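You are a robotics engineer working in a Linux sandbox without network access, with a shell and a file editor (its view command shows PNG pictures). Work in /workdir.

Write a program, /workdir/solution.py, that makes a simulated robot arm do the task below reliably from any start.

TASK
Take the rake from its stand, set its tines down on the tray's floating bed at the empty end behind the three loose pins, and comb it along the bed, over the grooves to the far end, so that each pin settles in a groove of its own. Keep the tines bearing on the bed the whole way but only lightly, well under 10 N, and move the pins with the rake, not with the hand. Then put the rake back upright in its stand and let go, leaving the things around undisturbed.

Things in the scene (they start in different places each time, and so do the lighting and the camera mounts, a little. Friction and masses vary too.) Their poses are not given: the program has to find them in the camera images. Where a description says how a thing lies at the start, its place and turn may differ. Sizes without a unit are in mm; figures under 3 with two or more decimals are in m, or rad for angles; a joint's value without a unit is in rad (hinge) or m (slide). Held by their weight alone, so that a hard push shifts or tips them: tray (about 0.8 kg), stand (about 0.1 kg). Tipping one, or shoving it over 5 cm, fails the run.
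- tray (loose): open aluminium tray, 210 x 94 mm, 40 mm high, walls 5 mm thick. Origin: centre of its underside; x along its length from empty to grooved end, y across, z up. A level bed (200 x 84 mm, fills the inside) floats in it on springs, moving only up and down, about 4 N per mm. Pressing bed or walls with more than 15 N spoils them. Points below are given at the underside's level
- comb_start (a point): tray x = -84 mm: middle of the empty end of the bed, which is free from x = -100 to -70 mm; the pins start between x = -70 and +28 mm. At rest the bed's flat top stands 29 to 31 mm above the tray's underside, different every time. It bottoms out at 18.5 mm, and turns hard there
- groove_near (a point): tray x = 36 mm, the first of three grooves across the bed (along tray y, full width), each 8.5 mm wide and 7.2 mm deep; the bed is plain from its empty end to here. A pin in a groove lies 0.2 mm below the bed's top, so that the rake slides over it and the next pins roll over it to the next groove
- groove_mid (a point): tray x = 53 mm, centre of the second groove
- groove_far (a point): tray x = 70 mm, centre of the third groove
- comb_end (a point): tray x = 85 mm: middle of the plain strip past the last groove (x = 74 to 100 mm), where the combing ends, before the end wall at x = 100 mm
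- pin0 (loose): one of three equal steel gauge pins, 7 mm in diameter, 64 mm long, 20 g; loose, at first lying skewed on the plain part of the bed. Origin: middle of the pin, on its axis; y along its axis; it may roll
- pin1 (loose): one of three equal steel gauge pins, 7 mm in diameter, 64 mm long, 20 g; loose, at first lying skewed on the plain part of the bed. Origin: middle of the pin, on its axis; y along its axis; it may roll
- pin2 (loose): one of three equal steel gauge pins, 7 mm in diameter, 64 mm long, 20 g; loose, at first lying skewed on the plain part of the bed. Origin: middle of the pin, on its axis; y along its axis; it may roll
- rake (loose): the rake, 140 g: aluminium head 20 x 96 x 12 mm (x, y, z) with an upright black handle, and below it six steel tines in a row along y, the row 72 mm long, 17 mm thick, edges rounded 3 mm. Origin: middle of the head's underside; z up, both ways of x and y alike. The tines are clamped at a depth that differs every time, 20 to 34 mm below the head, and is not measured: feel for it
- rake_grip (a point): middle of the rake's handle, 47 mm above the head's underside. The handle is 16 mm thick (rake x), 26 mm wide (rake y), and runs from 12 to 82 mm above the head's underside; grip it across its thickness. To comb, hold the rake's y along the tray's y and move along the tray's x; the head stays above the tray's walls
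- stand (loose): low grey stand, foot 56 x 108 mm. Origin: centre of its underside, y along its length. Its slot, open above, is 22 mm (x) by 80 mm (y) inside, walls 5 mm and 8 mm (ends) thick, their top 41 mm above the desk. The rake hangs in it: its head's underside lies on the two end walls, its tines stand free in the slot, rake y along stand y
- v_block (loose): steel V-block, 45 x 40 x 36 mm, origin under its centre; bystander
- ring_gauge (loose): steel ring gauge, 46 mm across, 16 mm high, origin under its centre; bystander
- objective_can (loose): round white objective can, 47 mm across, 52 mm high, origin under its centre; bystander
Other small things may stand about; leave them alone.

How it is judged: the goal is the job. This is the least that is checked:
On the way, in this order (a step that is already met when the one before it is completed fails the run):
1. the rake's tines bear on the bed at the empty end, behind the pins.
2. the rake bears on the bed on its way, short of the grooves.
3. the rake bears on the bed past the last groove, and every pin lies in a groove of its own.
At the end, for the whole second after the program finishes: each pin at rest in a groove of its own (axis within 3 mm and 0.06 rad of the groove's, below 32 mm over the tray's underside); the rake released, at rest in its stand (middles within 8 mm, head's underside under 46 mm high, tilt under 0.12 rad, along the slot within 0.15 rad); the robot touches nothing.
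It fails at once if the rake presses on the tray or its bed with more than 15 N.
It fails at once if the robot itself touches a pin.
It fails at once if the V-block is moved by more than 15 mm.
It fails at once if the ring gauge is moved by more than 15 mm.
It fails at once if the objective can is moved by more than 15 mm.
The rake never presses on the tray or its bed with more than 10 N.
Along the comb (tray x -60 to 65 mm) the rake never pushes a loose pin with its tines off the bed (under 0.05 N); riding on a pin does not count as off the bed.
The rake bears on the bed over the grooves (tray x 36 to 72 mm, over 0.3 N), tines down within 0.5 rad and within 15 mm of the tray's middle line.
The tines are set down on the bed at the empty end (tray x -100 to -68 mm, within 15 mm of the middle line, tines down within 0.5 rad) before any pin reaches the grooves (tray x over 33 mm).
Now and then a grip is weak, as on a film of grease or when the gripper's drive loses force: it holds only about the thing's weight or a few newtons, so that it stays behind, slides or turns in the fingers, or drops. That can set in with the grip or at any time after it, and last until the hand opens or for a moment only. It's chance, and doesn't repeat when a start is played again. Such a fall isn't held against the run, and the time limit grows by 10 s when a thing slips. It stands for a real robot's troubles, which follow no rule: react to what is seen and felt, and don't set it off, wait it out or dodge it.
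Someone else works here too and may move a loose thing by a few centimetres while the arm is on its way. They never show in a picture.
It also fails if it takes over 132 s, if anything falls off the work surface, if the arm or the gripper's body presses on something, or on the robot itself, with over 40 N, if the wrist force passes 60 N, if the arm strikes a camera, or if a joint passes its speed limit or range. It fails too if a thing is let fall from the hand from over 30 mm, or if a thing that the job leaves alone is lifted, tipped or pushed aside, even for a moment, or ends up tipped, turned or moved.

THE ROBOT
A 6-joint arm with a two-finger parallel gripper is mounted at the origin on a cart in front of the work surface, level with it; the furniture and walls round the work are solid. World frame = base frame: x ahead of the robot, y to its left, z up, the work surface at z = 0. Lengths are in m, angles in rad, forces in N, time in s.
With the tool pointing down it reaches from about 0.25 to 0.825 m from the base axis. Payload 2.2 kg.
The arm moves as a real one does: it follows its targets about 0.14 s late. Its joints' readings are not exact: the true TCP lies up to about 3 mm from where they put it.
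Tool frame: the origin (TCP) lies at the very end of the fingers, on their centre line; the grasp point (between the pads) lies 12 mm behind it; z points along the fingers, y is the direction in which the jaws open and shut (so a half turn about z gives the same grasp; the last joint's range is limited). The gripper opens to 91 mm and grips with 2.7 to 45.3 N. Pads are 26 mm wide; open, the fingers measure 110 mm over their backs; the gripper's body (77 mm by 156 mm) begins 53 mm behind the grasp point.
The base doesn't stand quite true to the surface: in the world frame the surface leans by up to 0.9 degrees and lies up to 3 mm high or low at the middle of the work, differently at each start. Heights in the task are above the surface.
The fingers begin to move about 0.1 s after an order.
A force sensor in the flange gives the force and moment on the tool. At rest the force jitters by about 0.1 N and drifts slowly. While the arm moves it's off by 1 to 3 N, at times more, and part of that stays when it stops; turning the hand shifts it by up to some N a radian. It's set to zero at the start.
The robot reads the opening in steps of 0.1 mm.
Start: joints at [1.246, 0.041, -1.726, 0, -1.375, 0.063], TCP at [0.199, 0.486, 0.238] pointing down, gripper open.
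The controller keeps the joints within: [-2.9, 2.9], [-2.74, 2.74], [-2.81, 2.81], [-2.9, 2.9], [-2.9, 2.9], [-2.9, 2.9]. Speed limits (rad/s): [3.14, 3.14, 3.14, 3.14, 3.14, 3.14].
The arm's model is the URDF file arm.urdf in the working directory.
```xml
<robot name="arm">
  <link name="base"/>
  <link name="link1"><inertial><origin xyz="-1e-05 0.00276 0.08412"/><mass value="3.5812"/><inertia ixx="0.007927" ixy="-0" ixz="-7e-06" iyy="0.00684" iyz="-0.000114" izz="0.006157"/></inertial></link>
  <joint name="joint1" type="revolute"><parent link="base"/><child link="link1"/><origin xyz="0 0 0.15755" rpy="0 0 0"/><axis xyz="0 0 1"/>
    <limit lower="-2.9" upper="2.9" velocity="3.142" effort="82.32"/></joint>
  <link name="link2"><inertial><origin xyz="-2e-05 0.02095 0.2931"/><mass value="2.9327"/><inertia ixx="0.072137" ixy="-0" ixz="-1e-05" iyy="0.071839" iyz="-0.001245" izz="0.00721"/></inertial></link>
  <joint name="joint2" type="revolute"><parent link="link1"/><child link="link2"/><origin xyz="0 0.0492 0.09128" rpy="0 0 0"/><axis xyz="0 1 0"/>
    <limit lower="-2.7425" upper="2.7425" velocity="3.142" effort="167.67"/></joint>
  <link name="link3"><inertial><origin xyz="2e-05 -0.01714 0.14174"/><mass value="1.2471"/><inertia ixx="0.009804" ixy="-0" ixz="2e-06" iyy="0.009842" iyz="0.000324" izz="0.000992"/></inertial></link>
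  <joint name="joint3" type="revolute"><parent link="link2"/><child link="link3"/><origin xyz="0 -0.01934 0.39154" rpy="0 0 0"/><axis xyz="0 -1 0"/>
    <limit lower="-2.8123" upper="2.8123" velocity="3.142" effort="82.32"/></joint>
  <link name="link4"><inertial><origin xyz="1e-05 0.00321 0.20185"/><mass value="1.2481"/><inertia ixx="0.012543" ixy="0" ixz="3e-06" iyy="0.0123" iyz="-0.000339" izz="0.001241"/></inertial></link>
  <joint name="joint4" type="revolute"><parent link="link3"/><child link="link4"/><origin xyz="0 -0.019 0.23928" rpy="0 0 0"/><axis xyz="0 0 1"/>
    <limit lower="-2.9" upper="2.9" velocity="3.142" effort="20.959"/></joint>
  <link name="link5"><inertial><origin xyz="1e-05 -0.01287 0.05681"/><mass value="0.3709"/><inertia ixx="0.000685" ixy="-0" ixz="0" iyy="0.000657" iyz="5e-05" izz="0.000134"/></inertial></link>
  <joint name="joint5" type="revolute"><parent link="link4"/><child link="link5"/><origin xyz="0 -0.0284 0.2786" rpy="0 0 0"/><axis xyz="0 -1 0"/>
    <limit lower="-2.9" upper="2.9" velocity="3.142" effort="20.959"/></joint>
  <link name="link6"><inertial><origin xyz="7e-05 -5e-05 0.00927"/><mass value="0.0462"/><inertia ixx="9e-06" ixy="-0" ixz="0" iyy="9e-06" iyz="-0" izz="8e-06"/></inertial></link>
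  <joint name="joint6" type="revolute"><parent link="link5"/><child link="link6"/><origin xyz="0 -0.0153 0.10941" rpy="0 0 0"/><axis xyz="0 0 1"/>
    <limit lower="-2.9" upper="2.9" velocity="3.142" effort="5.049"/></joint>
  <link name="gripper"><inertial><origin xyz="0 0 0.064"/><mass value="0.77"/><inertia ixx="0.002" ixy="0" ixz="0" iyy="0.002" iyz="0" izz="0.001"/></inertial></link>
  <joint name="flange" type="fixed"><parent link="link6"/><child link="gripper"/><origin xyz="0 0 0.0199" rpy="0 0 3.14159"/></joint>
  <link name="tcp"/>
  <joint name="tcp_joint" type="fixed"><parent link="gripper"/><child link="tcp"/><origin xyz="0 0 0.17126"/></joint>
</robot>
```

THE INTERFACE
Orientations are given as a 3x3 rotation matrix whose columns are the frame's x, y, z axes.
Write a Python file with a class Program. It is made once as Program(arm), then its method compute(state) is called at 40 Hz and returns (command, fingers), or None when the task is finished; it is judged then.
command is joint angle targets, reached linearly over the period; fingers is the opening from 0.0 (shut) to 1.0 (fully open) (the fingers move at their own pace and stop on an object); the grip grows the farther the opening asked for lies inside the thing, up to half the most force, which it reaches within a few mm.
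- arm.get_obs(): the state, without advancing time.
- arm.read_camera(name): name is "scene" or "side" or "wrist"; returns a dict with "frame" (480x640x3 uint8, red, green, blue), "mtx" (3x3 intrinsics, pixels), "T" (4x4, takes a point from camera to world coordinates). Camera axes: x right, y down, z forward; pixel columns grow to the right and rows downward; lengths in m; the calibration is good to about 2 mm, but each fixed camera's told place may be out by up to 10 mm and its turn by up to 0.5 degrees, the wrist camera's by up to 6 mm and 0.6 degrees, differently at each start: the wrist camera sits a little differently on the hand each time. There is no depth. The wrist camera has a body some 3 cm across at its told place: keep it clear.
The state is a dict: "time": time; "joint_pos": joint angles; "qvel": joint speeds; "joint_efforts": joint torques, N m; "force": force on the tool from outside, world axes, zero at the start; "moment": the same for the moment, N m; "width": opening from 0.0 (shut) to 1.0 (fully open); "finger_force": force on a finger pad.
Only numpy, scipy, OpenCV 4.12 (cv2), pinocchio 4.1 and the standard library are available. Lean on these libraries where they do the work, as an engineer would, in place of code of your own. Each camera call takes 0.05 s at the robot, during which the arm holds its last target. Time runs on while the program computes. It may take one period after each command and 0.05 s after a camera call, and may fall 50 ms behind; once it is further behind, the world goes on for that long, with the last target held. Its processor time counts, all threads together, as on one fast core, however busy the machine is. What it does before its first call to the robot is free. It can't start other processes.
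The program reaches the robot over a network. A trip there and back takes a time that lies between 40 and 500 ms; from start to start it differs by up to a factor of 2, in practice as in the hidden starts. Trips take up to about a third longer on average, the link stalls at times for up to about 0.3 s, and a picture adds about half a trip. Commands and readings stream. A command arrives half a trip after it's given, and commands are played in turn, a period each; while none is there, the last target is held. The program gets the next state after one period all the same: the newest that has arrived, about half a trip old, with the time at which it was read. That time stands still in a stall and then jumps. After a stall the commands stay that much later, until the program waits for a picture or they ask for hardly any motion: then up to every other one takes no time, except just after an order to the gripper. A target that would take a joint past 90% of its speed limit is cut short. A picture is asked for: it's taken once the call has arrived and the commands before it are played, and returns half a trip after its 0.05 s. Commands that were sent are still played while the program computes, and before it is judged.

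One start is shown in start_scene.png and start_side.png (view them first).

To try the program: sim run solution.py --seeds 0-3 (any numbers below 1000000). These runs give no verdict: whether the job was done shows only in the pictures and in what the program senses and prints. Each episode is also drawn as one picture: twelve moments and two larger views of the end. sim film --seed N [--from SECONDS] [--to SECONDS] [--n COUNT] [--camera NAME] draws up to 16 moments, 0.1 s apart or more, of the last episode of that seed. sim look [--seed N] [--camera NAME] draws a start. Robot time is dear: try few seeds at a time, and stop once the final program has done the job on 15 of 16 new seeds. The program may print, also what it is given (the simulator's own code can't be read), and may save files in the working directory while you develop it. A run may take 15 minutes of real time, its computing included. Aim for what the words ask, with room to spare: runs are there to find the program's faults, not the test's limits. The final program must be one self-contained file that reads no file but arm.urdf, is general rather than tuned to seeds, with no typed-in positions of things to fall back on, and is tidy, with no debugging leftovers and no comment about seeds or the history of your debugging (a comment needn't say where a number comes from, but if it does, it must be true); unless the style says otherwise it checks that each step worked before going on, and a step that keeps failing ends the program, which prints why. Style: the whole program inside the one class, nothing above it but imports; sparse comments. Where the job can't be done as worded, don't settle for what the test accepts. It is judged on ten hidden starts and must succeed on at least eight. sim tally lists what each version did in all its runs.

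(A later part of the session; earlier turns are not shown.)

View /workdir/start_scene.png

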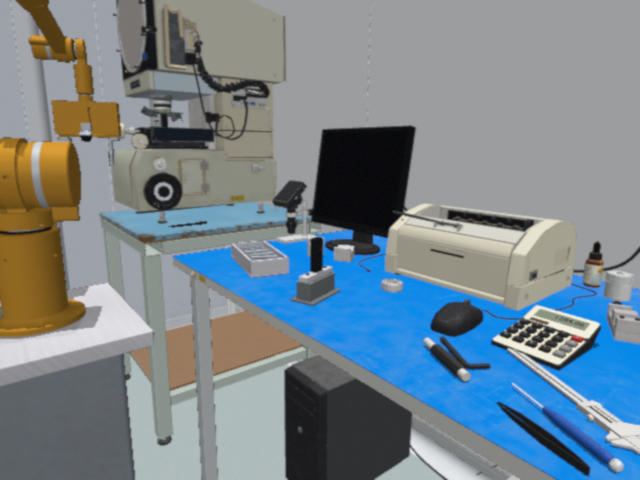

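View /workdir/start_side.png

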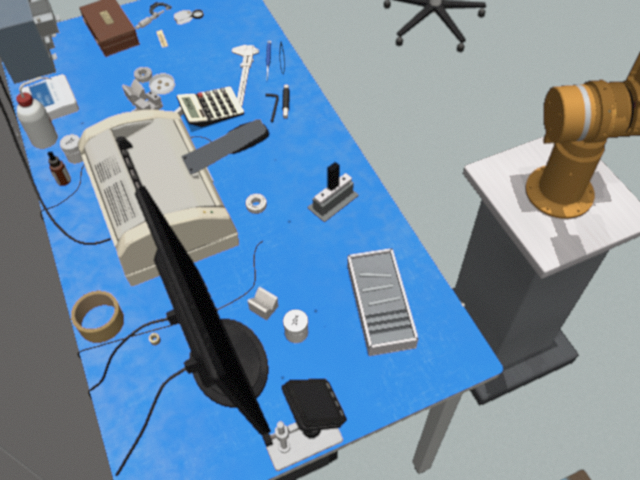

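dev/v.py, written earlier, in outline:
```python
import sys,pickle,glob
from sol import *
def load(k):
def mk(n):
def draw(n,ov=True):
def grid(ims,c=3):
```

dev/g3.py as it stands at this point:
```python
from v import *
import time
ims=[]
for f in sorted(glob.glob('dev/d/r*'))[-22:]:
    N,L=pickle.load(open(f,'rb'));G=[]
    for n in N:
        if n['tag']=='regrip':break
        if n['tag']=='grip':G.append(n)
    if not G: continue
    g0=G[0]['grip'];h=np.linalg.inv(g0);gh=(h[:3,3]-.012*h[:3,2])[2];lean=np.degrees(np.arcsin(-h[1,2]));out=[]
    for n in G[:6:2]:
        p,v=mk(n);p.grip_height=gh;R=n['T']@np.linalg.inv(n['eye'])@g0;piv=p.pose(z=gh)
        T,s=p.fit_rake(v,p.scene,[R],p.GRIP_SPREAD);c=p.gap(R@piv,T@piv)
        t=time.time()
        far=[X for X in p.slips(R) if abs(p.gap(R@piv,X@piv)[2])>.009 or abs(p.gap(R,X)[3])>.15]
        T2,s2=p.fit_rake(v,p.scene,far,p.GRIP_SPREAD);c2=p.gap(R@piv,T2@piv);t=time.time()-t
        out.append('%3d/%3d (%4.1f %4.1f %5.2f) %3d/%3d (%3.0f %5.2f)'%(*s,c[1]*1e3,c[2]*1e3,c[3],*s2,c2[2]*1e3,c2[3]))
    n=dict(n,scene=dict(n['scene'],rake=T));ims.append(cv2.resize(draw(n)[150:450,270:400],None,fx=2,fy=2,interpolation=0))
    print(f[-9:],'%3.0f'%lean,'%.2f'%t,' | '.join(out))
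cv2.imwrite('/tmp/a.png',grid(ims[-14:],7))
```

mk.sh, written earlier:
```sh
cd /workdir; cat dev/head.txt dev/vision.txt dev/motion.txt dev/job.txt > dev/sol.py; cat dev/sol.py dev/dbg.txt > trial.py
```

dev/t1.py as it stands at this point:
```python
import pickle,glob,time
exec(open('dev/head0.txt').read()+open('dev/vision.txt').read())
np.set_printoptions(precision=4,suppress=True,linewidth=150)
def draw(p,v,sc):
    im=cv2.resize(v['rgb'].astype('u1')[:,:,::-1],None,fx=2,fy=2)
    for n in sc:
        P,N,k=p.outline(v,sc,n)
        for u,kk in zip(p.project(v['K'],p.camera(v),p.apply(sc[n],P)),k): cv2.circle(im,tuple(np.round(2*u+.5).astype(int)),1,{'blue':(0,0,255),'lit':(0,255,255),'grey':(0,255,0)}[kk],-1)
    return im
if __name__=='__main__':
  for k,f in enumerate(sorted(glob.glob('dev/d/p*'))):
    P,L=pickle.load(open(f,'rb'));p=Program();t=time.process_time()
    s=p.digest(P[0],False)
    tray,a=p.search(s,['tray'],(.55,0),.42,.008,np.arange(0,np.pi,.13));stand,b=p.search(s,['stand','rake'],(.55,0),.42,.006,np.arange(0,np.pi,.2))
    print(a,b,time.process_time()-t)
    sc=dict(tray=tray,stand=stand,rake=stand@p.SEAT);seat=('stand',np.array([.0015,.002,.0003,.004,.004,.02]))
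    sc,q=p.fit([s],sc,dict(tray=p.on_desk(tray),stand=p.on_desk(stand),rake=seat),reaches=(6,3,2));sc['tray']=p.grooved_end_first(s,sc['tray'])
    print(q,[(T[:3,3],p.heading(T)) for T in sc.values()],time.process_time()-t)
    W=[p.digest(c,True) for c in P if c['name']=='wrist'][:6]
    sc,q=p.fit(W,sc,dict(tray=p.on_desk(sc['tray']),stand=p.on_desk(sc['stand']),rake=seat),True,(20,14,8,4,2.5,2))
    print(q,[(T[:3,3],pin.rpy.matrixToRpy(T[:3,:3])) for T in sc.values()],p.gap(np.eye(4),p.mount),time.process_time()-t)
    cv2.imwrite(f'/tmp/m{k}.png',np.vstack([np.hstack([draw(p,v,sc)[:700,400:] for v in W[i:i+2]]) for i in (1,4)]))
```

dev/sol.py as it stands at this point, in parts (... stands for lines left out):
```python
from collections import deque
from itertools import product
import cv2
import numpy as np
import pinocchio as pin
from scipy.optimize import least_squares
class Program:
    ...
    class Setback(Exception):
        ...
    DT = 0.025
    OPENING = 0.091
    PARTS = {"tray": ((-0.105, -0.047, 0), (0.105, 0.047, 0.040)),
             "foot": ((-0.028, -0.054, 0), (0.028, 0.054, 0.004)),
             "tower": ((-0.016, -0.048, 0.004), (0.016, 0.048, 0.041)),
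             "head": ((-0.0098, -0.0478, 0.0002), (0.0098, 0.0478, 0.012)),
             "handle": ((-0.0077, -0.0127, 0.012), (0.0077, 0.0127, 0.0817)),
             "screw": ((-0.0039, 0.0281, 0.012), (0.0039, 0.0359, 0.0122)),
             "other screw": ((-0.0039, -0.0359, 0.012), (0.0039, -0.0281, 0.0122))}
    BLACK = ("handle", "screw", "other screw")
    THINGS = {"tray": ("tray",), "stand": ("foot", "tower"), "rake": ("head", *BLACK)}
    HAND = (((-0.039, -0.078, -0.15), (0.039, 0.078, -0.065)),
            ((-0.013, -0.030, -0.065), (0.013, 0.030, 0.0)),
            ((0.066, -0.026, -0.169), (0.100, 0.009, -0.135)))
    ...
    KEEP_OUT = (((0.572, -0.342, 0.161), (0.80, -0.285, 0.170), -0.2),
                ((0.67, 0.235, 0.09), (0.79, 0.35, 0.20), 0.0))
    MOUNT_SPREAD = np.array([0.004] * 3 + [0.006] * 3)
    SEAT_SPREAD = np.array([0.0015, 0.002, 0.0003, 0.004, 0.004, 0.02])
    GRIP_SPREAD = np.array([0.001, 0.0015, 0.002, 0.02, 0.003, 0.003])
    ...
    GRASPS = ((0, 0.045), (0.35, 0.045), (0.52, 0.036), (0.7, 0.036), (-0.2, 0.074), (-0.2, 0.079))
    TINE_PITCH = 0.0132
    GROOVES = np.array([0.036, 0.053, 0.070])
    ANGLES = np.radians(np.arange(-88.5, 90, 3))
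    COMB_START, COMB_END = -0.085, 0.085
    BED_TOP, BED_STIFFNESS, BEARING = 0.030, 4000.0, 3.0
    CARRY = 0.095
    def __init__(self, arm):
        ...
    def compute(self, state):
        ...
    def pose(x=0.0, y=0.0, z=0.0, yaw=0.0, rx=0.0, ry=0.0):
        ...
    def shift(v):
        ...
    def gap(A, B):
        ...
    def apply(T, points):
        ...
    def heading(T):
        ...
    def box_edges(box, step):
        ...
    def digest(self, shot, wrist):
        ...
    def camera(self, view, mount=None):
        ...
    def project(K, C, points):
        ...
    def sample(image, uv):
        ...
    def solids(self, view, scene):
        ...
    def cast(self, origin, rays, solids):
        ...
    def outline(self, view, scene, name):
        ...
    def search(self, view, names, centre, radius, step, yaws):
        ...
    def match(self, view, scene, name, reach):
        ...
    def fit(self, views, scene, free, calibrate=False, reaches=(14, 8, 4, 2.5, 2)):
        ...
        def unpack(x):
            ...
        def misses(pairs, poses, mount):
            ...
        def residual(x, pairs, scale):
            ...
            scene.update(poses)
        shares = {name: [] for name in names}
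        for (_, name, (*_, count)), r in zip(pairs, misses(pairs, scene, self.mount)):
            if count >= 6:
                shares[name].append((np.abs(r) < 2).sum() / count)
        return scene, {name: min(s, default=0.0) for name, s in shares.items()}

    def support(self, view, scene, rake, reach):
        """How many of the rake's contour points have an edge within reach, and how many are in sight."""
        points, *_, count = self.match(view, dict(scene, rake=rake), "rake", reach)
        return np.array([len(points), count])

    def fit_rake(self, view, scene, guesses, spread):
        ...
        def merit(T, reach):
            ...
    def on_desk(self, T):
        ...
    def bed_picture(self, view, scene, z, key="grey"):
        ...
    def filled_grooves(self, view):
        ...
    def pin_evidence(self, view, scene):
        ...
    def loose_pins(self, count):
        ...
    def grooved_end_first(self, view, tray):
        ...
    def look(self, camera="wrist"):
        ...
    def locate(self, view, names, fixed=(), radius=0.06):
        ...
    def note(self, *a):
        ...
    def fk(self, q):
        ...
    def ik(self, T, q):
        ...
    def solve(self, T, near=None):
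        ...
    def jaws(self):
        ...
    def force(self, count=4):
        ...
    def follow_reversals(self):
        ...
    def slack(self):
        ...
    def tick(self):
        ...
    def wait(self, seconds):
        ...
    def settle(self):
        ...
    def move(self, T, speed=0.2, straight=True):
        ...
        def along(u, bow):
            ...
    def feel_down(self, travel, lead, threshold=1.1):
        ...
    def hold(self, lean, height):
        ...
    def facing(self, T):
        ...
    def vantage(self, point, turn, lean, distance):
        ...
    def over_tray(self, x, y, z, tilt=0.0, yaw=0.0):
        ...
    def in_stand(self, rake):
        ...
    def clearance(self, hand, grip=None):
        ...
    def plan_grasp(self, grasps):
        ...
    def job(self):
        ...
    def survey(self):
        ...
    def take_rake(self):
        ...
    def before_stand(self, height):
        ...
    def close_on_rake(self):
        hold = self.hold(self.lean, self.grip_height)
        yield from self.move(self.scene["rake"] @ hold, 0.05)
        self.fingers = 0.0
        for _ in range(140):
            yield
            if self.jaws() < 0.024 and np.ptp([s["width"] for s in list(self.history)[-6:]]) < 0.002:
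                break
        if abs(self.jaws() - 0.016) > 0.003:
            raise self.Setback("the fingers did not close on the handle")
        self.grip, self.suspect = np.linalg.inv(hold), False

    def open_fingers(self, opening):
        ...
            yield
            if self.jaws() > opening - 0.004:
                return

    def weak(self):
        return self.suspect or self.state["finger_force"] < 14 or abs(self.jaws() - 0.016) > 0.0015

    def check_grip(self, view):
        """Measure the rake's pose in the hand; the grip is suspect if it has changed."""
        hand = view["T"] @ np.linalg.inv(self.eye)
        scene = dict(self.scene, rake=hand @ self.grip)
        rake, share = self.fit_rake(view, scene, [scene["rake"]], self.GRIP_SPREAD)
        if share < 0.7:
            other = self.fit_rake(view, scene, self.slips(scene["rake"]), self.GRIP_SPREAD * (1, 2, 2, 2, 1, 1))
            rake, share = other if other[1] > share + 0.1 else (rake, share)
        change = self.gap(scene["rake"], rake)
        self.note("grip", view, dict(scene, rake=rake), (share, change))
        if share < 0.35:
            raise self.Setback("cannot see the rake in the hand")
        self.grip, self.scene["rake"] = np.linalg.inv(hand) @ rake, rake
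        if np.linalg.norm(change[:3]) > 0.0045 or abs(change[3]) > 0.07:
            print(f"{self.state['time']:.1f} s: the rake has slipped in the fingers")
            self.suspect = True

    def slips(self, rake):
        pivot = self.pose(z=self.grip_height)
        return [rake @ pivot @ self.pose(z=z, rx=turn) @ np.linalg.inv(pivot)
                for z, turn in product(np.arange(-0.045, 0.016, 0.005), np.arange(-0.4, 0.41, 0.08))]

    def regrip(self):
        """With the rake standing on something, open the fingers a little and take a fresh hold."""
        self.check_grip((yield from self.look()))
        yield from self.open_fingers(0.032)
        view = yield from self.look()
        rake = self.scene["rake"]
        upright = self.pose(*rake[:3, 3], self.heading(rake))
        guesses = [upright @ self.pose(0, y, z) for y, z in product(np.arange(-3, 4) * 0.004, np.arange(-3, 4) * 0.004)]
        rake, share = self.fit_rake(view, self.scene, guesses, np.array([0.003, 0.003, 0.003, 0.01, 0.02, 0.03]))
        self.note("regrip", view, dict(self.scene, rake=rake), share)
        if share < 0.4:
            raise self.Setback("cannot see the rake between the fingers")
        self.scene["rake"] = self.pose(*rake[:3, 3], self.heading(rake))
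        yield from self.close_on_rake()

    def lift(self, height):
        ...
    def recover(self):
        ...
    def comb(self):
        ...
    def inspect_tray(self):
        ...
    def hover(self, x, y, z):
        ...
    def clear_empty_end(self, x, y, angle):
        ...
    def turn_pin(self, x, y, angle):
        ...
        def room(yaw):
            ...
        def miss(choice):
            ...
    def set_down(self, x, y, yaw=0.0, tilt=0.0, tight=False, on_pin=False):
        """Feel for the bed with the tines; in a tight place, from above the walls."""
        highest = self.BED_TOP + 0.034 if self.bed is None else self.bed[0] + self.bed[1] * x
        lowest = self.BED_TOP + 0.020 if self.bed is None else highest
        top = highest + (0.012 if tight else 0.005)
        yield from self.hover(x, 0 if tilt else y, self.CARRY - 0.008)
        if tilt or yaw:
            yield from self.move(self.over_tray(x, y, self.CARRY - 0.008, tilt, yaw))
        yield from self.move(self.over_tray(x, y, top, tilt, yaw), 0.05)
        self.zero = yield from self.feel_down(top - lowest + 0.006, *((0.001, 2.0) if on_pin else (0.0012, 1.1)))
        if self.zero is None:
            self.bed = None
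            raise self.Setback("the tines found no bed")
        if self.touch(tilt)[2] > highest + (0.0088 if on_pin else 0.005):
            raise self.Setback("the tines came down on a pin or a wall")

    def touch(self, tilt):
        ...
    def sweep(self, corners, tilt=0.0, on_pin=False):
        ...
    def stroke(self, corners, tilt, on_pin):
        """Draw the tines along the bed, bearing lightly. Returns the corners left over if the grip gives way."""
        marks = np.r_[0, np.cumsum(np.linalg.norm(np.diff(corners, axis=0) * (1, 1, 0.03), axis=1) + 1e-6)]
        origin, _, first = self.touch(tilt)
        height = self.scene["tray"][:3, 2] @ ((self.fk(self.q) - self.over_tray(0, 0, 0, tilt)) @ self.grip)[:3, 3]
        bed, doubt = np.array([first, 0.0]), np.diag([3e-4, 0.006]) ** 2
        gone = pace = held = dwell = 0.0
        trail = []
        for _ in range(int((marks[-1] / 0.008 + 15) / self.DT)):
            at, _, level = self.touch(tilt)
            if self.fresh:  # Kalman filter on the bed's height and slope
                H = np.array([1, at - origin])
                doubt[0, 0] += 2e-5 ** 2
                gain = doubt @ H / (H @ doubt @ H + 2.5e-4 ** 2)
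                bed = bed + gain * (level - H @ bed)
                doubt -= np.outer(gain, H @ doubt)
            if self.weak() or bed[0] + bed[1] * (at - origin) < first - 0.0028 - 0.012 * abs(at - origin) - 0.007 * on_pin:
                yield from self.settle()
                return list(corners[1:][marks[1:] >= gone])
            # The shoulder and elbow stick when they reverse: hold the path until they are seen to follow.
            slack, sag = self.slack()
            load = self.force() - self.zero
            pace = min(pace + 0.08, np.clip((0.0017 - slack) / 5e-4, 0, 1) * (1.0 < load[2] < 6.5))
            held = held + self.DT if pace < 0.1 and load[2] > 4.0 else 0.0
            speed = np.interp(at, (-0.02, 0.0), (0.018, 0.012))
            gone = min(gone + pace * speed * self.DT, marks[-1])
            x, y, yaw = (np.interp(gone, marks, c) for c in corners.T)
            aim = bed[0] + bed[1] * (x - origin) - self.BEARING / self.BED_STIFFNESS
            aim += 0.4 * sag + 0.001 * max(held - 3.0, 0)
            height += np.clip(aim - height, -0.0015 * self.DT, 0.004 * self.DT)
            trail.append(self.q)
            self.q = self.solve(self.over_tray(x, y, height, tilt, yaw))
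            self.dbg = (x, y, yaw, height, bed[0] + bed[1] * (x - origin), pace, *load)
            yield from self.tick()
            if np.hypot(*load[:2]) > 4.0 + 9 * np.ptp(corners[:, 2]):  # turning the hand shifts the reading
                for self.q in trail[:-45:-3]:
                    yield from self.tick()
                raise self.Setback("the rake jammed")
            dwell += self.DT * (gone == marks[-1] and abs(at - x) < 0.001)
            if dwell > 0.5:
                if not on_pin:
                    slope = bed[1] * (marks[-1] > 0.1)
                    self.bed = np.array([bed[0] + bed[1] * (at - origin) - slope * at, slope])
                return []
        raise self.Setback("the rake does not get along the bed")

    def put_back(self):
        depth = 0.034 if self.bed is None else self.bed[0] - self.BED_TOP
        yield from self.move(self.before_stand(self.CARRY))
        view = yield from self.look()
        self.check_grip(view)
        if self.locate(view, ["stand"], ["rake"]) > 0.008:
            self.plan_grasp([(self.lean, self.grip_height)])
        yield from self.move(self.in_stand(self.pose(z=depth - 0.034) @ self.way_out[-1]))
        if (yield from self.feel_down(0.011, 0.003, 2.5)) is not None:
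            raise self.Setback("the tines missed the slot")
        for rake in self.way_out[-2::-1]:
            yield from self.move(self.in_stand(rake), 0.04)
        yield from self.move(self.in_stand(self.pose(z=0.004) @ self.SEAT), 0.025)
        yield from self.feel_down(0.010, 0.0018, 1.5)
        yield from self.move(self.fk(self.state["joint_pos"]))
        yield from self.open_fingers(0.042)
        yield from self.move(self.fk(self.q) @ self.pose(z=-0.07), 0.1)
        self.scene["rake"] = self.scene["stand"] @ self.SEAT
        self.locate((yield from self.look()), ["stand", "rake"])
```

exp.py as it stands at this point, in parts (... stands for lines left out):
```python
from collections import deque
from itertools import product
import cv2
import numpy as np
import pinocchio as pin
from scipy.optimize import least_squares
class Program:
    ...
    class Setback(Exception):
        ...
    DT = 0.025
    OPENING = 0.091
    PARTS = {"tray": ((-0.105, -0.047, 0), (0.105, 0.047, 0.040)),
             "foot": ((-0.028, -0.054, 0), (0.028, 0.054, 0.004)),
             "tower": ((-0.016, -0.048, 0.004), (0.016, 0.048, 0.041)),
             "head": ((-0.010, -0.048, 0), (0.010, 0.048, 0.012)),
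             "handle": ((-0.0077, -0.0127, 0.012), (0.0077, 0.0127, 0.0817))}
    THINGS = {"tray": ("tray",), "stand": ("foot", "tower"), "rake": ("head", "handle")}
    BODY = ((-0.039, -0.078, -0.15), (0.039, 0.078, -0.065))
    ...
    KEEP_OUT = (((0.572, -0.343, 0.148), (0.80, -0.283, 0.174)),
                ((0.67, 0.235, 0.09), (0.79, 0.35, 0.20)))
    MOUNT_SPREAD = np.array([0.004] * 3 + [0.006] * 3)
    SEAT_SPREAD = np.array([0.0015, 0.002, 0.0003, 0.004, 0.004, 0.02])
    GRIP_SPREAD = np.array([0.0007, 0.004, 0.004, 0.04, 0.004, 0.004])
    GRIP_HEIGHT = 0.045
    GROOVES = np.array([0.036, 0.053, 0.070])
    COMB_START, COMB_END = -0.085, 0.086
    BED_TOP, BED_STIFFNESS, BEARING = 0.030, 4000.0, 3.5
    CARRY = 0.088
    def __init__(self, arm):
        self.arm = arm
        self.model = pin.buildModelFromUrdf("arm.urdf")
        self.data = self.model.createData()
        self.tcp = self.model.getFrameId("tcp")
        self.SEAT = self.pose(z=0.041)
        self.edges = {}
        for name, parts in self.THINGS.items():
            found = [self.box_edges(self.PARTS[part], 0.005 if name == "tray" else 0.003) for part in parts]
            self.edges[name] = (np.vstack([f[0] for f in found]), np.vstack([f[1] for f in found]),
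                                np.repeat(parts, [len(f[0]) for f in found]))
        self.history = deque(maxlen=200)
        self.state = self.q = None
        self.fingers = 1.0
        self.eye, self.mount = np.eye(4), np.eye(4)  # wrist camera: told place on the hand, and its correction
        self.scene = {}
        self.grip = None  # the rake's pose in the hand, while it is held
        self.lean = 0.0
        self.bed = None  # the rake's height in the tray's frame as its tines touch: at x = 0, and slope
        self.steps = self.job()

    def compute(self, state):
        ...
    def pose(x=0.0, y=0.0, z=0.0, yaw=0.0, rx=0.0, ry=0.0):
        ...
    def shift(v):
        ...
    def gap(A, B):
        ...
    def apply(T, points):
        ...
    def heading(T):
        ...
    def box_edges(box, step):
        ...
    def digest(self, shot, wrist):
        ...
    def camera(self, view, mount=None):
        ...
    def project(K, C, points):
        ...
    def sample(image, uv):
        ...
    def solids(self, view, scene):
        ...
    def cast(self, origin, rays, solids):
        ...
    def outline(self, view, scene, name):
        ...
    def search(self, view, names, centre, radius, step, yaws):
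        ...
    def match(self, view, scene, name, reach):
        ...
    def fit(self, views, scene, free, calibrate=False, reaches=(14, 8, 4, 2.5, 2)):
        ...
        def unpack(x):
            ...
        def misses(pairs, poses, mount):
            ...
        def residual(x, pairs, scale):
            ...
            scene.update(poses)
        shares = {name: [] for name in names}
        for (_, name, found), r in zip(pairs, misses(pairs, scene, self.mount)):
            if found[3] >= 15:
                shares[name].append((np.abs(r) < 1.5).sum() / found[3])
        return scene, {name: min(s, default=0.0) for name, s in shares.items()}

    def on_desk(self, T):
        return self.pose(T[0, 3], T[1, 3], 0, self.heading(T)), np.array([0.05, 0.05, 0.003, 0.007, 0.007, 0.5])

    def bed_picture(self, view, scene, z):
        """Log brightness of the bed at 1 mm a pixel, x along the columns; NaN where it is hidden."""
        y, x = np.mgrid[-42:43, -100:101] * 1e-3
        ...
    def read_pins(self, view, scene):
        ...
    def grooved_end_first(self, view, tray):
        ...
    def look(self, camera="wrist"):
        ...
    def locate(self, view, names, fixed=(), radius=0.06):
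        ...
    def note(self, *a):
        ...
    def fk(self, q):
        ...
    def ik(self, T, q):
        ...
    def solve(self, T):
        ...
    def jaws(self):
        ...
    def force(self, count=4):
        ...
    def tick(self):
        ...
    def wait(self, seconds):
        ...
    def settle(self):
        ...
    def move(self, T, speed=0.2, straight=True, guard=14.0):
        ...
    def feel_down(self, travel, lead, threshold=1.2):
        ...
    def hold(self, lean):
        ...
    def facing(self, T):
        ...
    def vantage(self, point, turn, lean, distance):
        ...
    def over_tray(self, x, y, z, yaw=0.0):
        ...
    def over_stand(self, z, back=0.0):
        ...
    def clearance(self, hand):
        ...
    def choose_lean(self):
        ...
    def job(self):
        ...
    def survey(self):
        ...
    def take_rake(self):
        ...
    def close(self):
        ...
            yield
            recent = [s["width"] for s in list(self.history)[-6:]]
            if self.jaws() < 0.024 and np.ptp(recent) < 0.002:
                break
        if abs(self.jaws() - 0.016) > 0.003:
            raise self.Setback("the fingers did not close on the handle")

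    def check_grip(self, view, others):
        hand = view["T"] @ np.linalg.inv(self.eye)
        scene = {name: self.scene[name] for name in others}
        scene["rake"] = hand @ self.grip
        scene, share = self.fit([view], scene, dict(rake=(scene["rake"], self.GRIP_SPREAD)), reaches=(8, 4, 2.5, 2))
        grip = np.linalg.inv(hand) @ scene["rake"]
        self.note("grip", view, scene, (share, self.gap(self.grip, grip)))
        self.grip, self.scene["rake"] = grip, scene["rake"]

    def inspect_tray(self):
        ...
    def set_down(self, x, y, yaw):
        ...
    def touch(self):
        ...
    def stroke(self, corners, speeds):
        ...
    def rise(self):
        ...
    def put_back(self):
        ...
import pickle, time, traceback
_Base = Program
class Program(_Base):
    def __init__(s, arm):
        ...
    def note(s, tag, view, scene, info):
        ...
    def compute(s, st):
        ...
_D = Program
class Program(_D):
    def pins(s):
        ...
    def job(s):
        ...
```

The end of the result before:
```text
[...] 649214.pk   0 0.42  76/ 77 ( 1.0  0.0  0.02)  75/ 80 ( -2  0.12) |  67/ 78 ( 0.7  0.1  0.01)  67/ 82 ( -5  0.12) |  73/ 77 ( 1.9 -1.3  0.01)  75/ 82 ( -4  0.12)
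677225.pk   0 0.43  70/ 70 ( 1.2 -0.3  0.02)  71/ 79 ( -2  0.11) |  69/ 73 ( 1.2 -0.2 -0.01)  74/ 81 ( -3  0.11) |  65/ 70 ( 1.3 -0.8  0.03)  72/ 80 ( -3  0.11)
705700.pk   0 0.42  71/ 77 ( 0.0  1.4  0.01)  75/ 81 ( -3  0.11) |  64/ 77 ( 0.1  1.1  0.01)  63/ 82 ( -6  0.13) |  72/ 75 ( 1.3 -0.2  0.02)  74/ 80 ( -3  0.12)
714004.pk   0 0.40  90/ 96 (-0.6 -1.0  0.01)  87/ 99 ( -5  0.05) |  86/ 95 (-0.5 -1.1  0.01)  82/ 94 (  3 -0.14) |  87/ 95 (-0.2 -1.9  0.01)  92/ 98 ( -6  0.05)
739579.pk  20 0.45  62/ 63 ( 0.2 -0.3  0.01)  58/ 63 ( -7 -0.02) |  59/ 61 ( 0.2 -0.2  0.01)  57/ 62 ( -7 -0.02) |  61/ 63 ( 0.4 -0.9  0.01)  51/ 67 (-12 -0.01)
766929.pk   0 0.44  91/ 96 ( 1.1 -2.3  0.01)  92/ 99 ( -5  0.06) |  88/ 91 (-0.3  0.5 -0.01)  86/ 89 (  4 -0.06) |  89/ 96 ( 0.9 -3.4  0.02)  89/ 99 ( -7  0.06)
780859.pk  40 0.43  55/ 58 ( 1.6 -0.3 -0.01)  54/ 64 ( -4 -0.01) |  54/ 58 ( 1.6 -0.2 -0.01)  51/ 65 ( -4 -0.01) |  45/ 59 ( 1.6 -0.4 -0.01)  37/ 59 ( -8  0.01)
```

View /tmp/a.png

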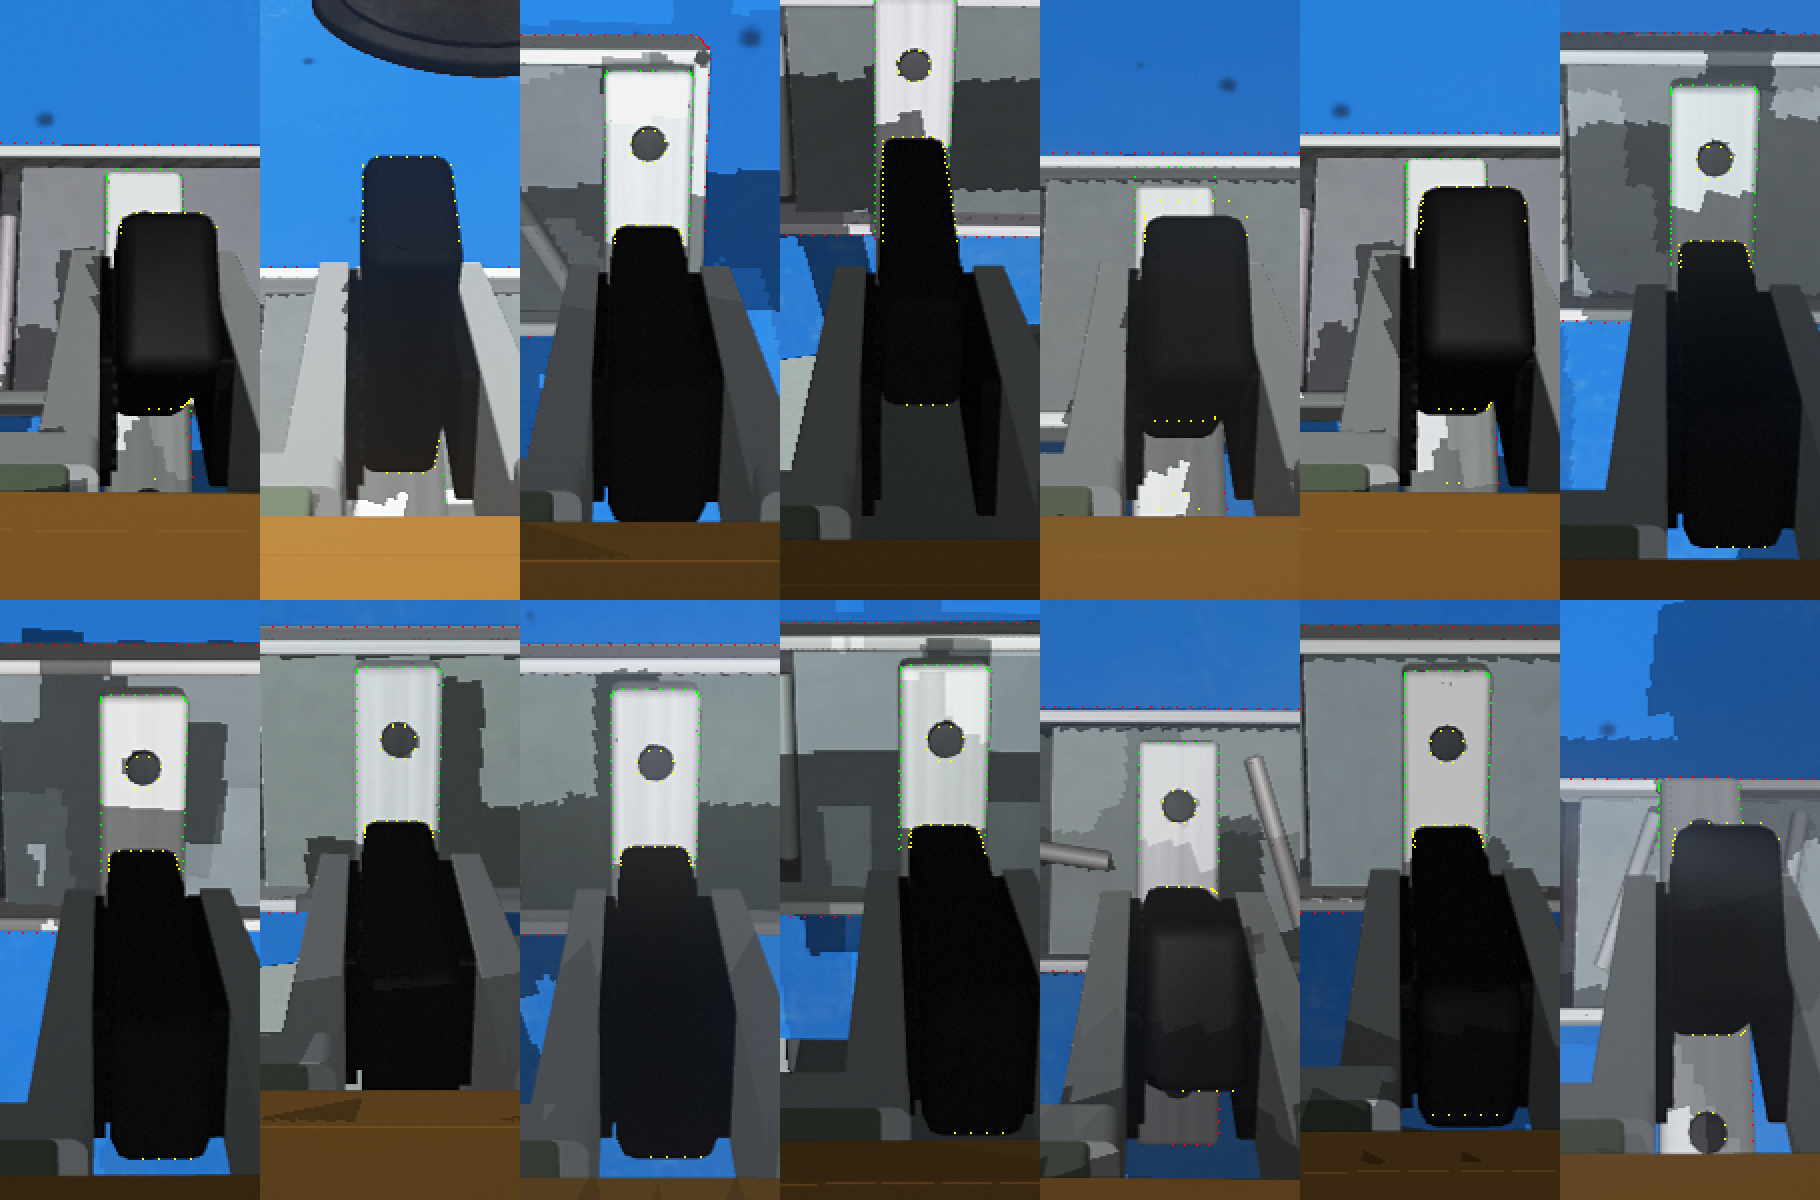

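```bash
cd /workdir && python - <<'E'
v=open('dev/vision.txt').read()
a=v.index('    def support');b=v.index('    def on_desk')
v=v[:a]+'''    def fit_rake(self, view, expected, spread, ys=(0,), zs=(0,), turns=(0,)):
        """The rake's pose, sought over slides and turns between the fingers; and the share of its contour confirmed."""
        pivot = self.pose(z=self.grip_height)

        def judge(T, reach):
            points, *_, count = self.match(view, dict(self.scene, rake=T), "rake", reach)
            change = self.gap(expected @ pivot, T @ pivot)
            return len(points) - 0.5 * count - np.abs(change[1:4]) @ (400, 200, 20), len(points) / max(count, 20)

        guesses = [expected @ pivot @ self.pose(0, y, z, rx=turn) @ np.linalg.inv(pivot)
                   for y, z, turn in product(ys, zs, turns)]
        fits = [self.fit([view], dict(self.scene, rake=T), dict(rake=(T, spread)), reaches=(8, 4, 2.5))[0]["rake"]
                for T in sorted(guesses, key=lambda T: judge(T, 3.5))[-4:]]
        rake = max(fits, key=lambda T: judge(T, 1))
        return rake, judge(rake, 1)[1]

'''+v[b:]
open('dev/vision.txt','w').write(v)
j=open('dev/job.txt').read()
a=j.index('    def check_grip');b=j.index('    def regrip')
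j=j[:a]+'''    def check_grip(self, view):
        """Measure the rake's pose in the hand; the grip is suspect if it is no longer as it was taken."""
        hand = view["T"] @ np.linalg.inv(self.eye)
        taken = hand @ self.taken
        rake, share = self.fit_rake(view, taken, self.GRIP_SPREAD)
        if share < 0.7:
            other = self.fit_rake(view, taken, self.GRIP_SPREAD, zs=np.arange(-0.045, 0.016, 0.005),
                                  turns=np.arange(-0.4, 0.41, 0.08))
            rake, share = other if other[1] > share + 0.15 else (rake, share)
        change = self.gap(taken, rake)
        self.note("grip", view, dict(self.scene, rake=rake), (share, change))
        if share < 0.4:
            raise self.Setback("cannot see the rake in the hand")
        self.grip, self.scene["rake"] = np.linalg.inv(hand) @ rake, rake
        if np.linalg.norm(change[:3]) > 0.006 or abs(change[3]) > 0.08:
            print(f"{self.state['time']:.1f} s: the rake has slipped in the fingers")
            self.taken, self.suspect, self.margin = self.grip, True, 0.007

'''+j[b:]
j=j.replace('''        guesses = [upright @ self.pose(0, y, z) for y, z in product(np.arange(-3, 4) * 0.004, np.arange(-3, 4) * 0.004)]
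        rake, share = self.fit_rake(view, self.scene, guesses, np.array([0.003, 0.003, 0.003, 0.01, 0.02, 0.03]))
''','''        steps = np.arange(-3, 4) * 0.004
        rake, share = self.fit_rake(view, upright, np.array([0.003, 0.003, 0.003, 0.01, 0.02, 0.03]), steps, steps)
''')
j=j.replace('''        self.grip, self.suspect = np.linalg.inv(hold), False''','''        self.grip = self.taken = np.linalg.inv(hold)
        self.suspect = False''')
j=j.replace('''        highest = self.BED_TOP + 0.034 if self.bed is None else self.bed[0] + self.bed[1] * x
        lowest = self.BED_TOP + 0.020 if self.bed is None else highest
        top = highest + (0.012 if tight else 0.005)
        yield from self.hover(x, 0 if tilt else y, self.CARRY - 0.008)
''','''        yield from self.hover(x, 0 if tilt else y, self.CARRY - 0.008)
        known = self.BED_TOP + np.array([0.020, 0.034]) if self.bed is None else self.bed[0] + self.bed[1] * x
        lowest, highest = known + self.margin * np.array([-1, 1])
        top = highest + (0.012 if tight else 0.005)
''').replace('''            self.bed = None
            raise self.Setback("the tines found no bed")''','''            self.margin += 0.005
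            raise self.Setback("the tines found no bed")''')
j=j.replace('''                    self.bed = np.array([bed[0] + bed[1] * (at - origin) - slope * at, slope])
''','''                    self.bed, self.margin = np.array([bed[0] + bed[1] * (at - origin) - slope * at, slope]), 0.0
''')
j=j.replace('''        yield from self.move(self.in_stand(self.pose(z=depth - 0.034) @ self.way_out[-1]))
        if (yield from self.feel_down(0.011, 0.003, 2.5)) is not None:
            raise self.Setback("the tines missed the slot")
''','''        above = self.pose(z=depth - 0.034 + self.margin) @ self.way_out[-1]
        for x, y in (0, 0), (0, 0.004), (0, -0.004), (0.003, 0), (-0.003, 0):
            yield from self.move(self.in_stand(self.pose(x, y) @ above))
            if (yield from self.feel_down(0.011 + 2 * self.margin, 0.003, 2.5)) is None:
                self.scene["stand"] = self.scene["stand"] @ self.pose(x, y)
                break
            yield from self.move(self.in_stand(self.pose(x, y) @ above))
        else:
            raise self.Setback("the tines missed the slot")
''').replace('''        yield from self.move(self.in_stand(self.pose(z=0.004) @ self.SEAT), 0.025)
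        yield from self.feel_down(0.010, 0.0018, 1.5)''','''        yield from self.move(self.in_stand(self.pose(z=0.005 + self.margin) @ self.SEAT), 0.025)
        yield from self.feel_down(0.011 + 2 * self.margin, 0.0018, 1.5)''')
j=j.replace('''        for rake in self.way_out[-2::-1]:
            yield from self.move(self.in_stand(rake), 0.04)''','''        for rake in self.way_out[-2::-1]:
            yield from self.move(self.in_stand(self.pose(z=self.margin) @ rake), 0.04)''')
open('dev/job.txt','w').write(j)
h=open('dev/head.txt').read()
h=h.replace('''        self.grip = None  # the rake's pose in the hand, while it is held
''','''        self.grip = self.taken = None  # the rake's pose in the hand: now, and as it was taken
        self.margin = 0.0  # extra doubt about the height of the tines, after a slip
        self.room = 0.0  # the planned grasp's distance from the furniture
''')
open('dev/head.txt','w').write(h)
E
sh dev/mk.sh; cat > dev/g3.py <<'E'
from v import *
import time,io,contextlib
rng=np.random.default_rng(0)
for f in sorted(glob.glob('dev/d/r*'))[-22:]:
    N,L=pickle.load(open(f,'rb'));G=[]
    for n in N:
        if n['tag']=='regrip':break
        if n['tag']=='grip':G.append(n)
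    if not G: continue
    g0=G[0]['grip'];h=np.linalg.inv(g0);gh=(h[:3,3]-.012*h[:3,2])[2];lean=np.degrees(np.arcsin(-h[1,2]));out=[];res=[]
    def run(n,g):
        p,v=mk(n);p.grip_height=gh;p.taken=g;p.state['time']=0;p.note=lambda *a:res.append(a[3][0])
        with contextlib.redirect_stdout(io.StringIO()):
            try:p.check_grip(v)
            except p.Setback: return p,np.full(6,np.nan)
        return p,p.gap(g0,p.grip)
    R=[run(n,g0) for n in G[:10]];C=np.array([r[1] for r in R])
    s='%s %3.0f minshare %.2f false %d max y%.1f z%.1f r%.2f'%(f[-9:],lean,min(res),sum(r[0].suspect for r in R),*(np.abs(C).max(0)[1:4]*(1e3,1e3,1)))
    for z,a in ((.008,0),(.022,0),(0,.15),(.01,-.2)):
        piv=Program.pose(z=gh);p,c=run(G[rng.integers(len(G))],g0@piv@Program.pose(z=z,rx=a)@np.linalg.inv(piv))
        s+=' | %d y%4.1f z%5.1f r%5.2f'%(p.suspect,*c[1:4]*(1e3,1e3,1))
    print(s)
E
python dev/g3.py
```

```text
951825.pk   0 minshare 0.86 false 0 max y2.8 z1.7 r0.02 | 0 y-3.2 z  4.9 r-0.01 | 1 y-1.6 z  1.4 r 0.00 | 1 y-3.8 z  2.6 r-0.06 | 0 y-7.5 z  6.1 r-0.18
275178.pk   0 minshare 0.85 false 0 max y1.2 z1.4 r0.02 | 0 y-0.6 z  4.4 r 0.01 | 1 y 0.2 z  1.6 r 0.02 | 0 y 1.9 z  3.1 r 0.12 | 0 y-6.1 z  8.8 r-0.17
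412802.pk   0 minshare 0.93 false 0 max y2.1 z1.1 r0.02 | 0 y-0.5 z  4.5 r 0.01 | 0 y-2.3 z 22.6 r-0.02 | 0 y 2.6 z  1.3 r 0.12 | 1 y 1.8 z  1.6 r 0.05
694097.pk   0 minshare 0.86 false 0 max y1.9 z1.1 r0.02 | 0 y 0.6 z  2.5 r 0.03 | 1 y 0.8 z  3.5 r 0.05 | 0 y 2.2 z  1.8 r 0.12 | 1 y 0.9 z  2.8 r 0.05
866086.pk   0 minshare 0.85 false 0 max y1.5 z1.3 r0.02 | 0 y-0.3 z  4.2 r 0.02 | 1 y 0.2 z  1.1 r 0.01 | 0 y 2.1 z  2.3 r 0.12 | 0 y-6.4 z  9.3 r-0.18
979975.pk   0 minshare 0.88 false 0 max y2.6 z2.2 r0.02 | 0 y-1.1 z  6.4 r-0.01 | 1 y 0.0 z  2.3 r-0.00 | 0 y 2.9 z  1.9 r 0.13 | 1 y 2.0 z  1.4 r 0.04
076196.pk   0 minshare 0.92 false 0 max y2.0 z2.3 r0.02 | 0 y-1.4 z  6.8 r-0.00 | 1 y 1.5 z  1.3 r 0.03 | 0 y 2.4 z  1.1 r 0.12 | 0 y-6.7 z 10.0 r-0.19
206602.pk  40 minshare 0.89 false 0 max y1.1 z3.7 r0.03 | 1 y-0.9 z -1.7 r-0.03 | 1 y-1.2 z -2.9 r-0.03 | 1 y-0.6 z -3.2 r-0.02 | 1 y-1.1 z -5.5 r-0.01
262666.pk  65 minshare 0.92 false 0 max y2.1 z0.4 r0.03 | 0 y 0.4 z  3.7 r 0.00 | 1 y-1.9 z  0.4 r-0.03 | 0 y 7.9 z -0.4 r 0.14 | 1 y-2.1 z  0.4 r-0.04
273241.pk   0 minshare 0.90 false 0 max y2.3 z1.2 r0.03 | 0 y 0.0 z  3.7 r 0.01 | 1 y 1.5 z  0.2 r 0.02 | 0 y 2.6 z  1.5 r 0.12 | 0 y-6.8 z 10.3 r-0.19
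558126.pk -11 minshare 0.94 false 0 max y0.9 z0.8 r0.01 | 0 y-1.7 z  5.0 r-0.01 | 1 y-0.2 z  0.3 r-0.01 | 0 y 6.4 z  2.5 r 0.11 | 1 y-0.0 z  2.2 r 0.02
566439.pk  40 minshare 0.82 false 5 max y3.6 z7.7 r0.03 | 1 y 2.5 z -3.9 r 0.03 | 1 y 2.8 z -8.6 r 0.03 | 1 y 3.3 z -7.1 r 0.03 | 0 y nan z  nan r  nan
571896.pk  40 minshare 0.81 false 0 max y1.0 z1.6 r0.02 | 1 y 0.1 z -2.3 r 0.00 | 1 y 0.6 z  0.0 r-0.00 | 0 y 3.4 z -0.9 r 0.13 | 1 y 1.2 z  2.0 r 0.04
644081.pk   0 minshare 0.79 false 0 max y0.9 z0.5 r0.01 | 0 y-0.8 z  3.6 r 0.01 | 1 y-0.6 z  1.0 r-0.00 | 0 y 1.5 z  2.0 r 0.12 | 0 y-7.5 z 10.3 r-0.18
649214.pk   0 minshare 0.80 false 0 max y2.4 z0.7 r0.02 | 0 y-1.4 z  6.7 r-0.01 | 1 y 2.4 z  1.5 r 0.05 | 0 y 2.9 z  1.7 r 0.13 | 0 y-5.9 z 10.5 r-0.18
677225.pk   0 minshare 0.80 false 0 max y2.5 z2.4 r0.03 | 0 y-0.1 z  5.0 r 0.01 | 1 y 2.6 z  1.4 r 0.08 | 0 y 2.9 z  1.6 r 0.12 | 0 y-5.4 z  8.8 r-0.17
705700.pk   0 minshare 0.83 false 0 max y1.9 z1.4 r0.02 | 0 y-0.4 z  4.2 r 0.01 | 1 y 0.5 z  2.0 r 0.02 | 0 y 2.5 z  2.2 r 0.13 | 0 y-5.8 z  8.9 r-0.17
714004.pk   0 minshare 0.88 false 0 max y0.2 z1.9 r0.01 | 1 y-0.6 z  1.4 r 0.02 | 1 y-0.1 z -0.4 r 0.01 | 1 y-0.2 z -1.3 r-0.00 | 0 y-6.4 z  7.0 r-0.16
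739579.pk  20 minshare 0.97 false 0 max y1.0 z0.9 r0.01 | 1 y 0.8 z -0.1 r 0.01 | 1 y 0.9 z -0.7 r 0.01 | 1 y 0.9 z -0.9 r 0.01 | 1 y 0.8 z  1.9 r 0.02
766929.pk   0 minshare 0.90 false 0 max y1.9 z3.6 r0.02 | 0 y-1.3 z  3.4 r-0.00 | 1 y 1.2 z -0.8 r 0.02 | 0 y 2.1 z -0.5 r 0.11 | 0 y-8.3 z 11.6 r-0.20
780859.pk  40 minshare 0.57 false 0 max y1.3 z0.6 r0.01 | 1 y 1.8 z  2.2 r 0.03 | 1 y 1.3 z -0.1 r-0.01 | 1 y 1.1 z -2.1 r-0.01 | 1 y 2.8 z -2.7 r 0.12
```

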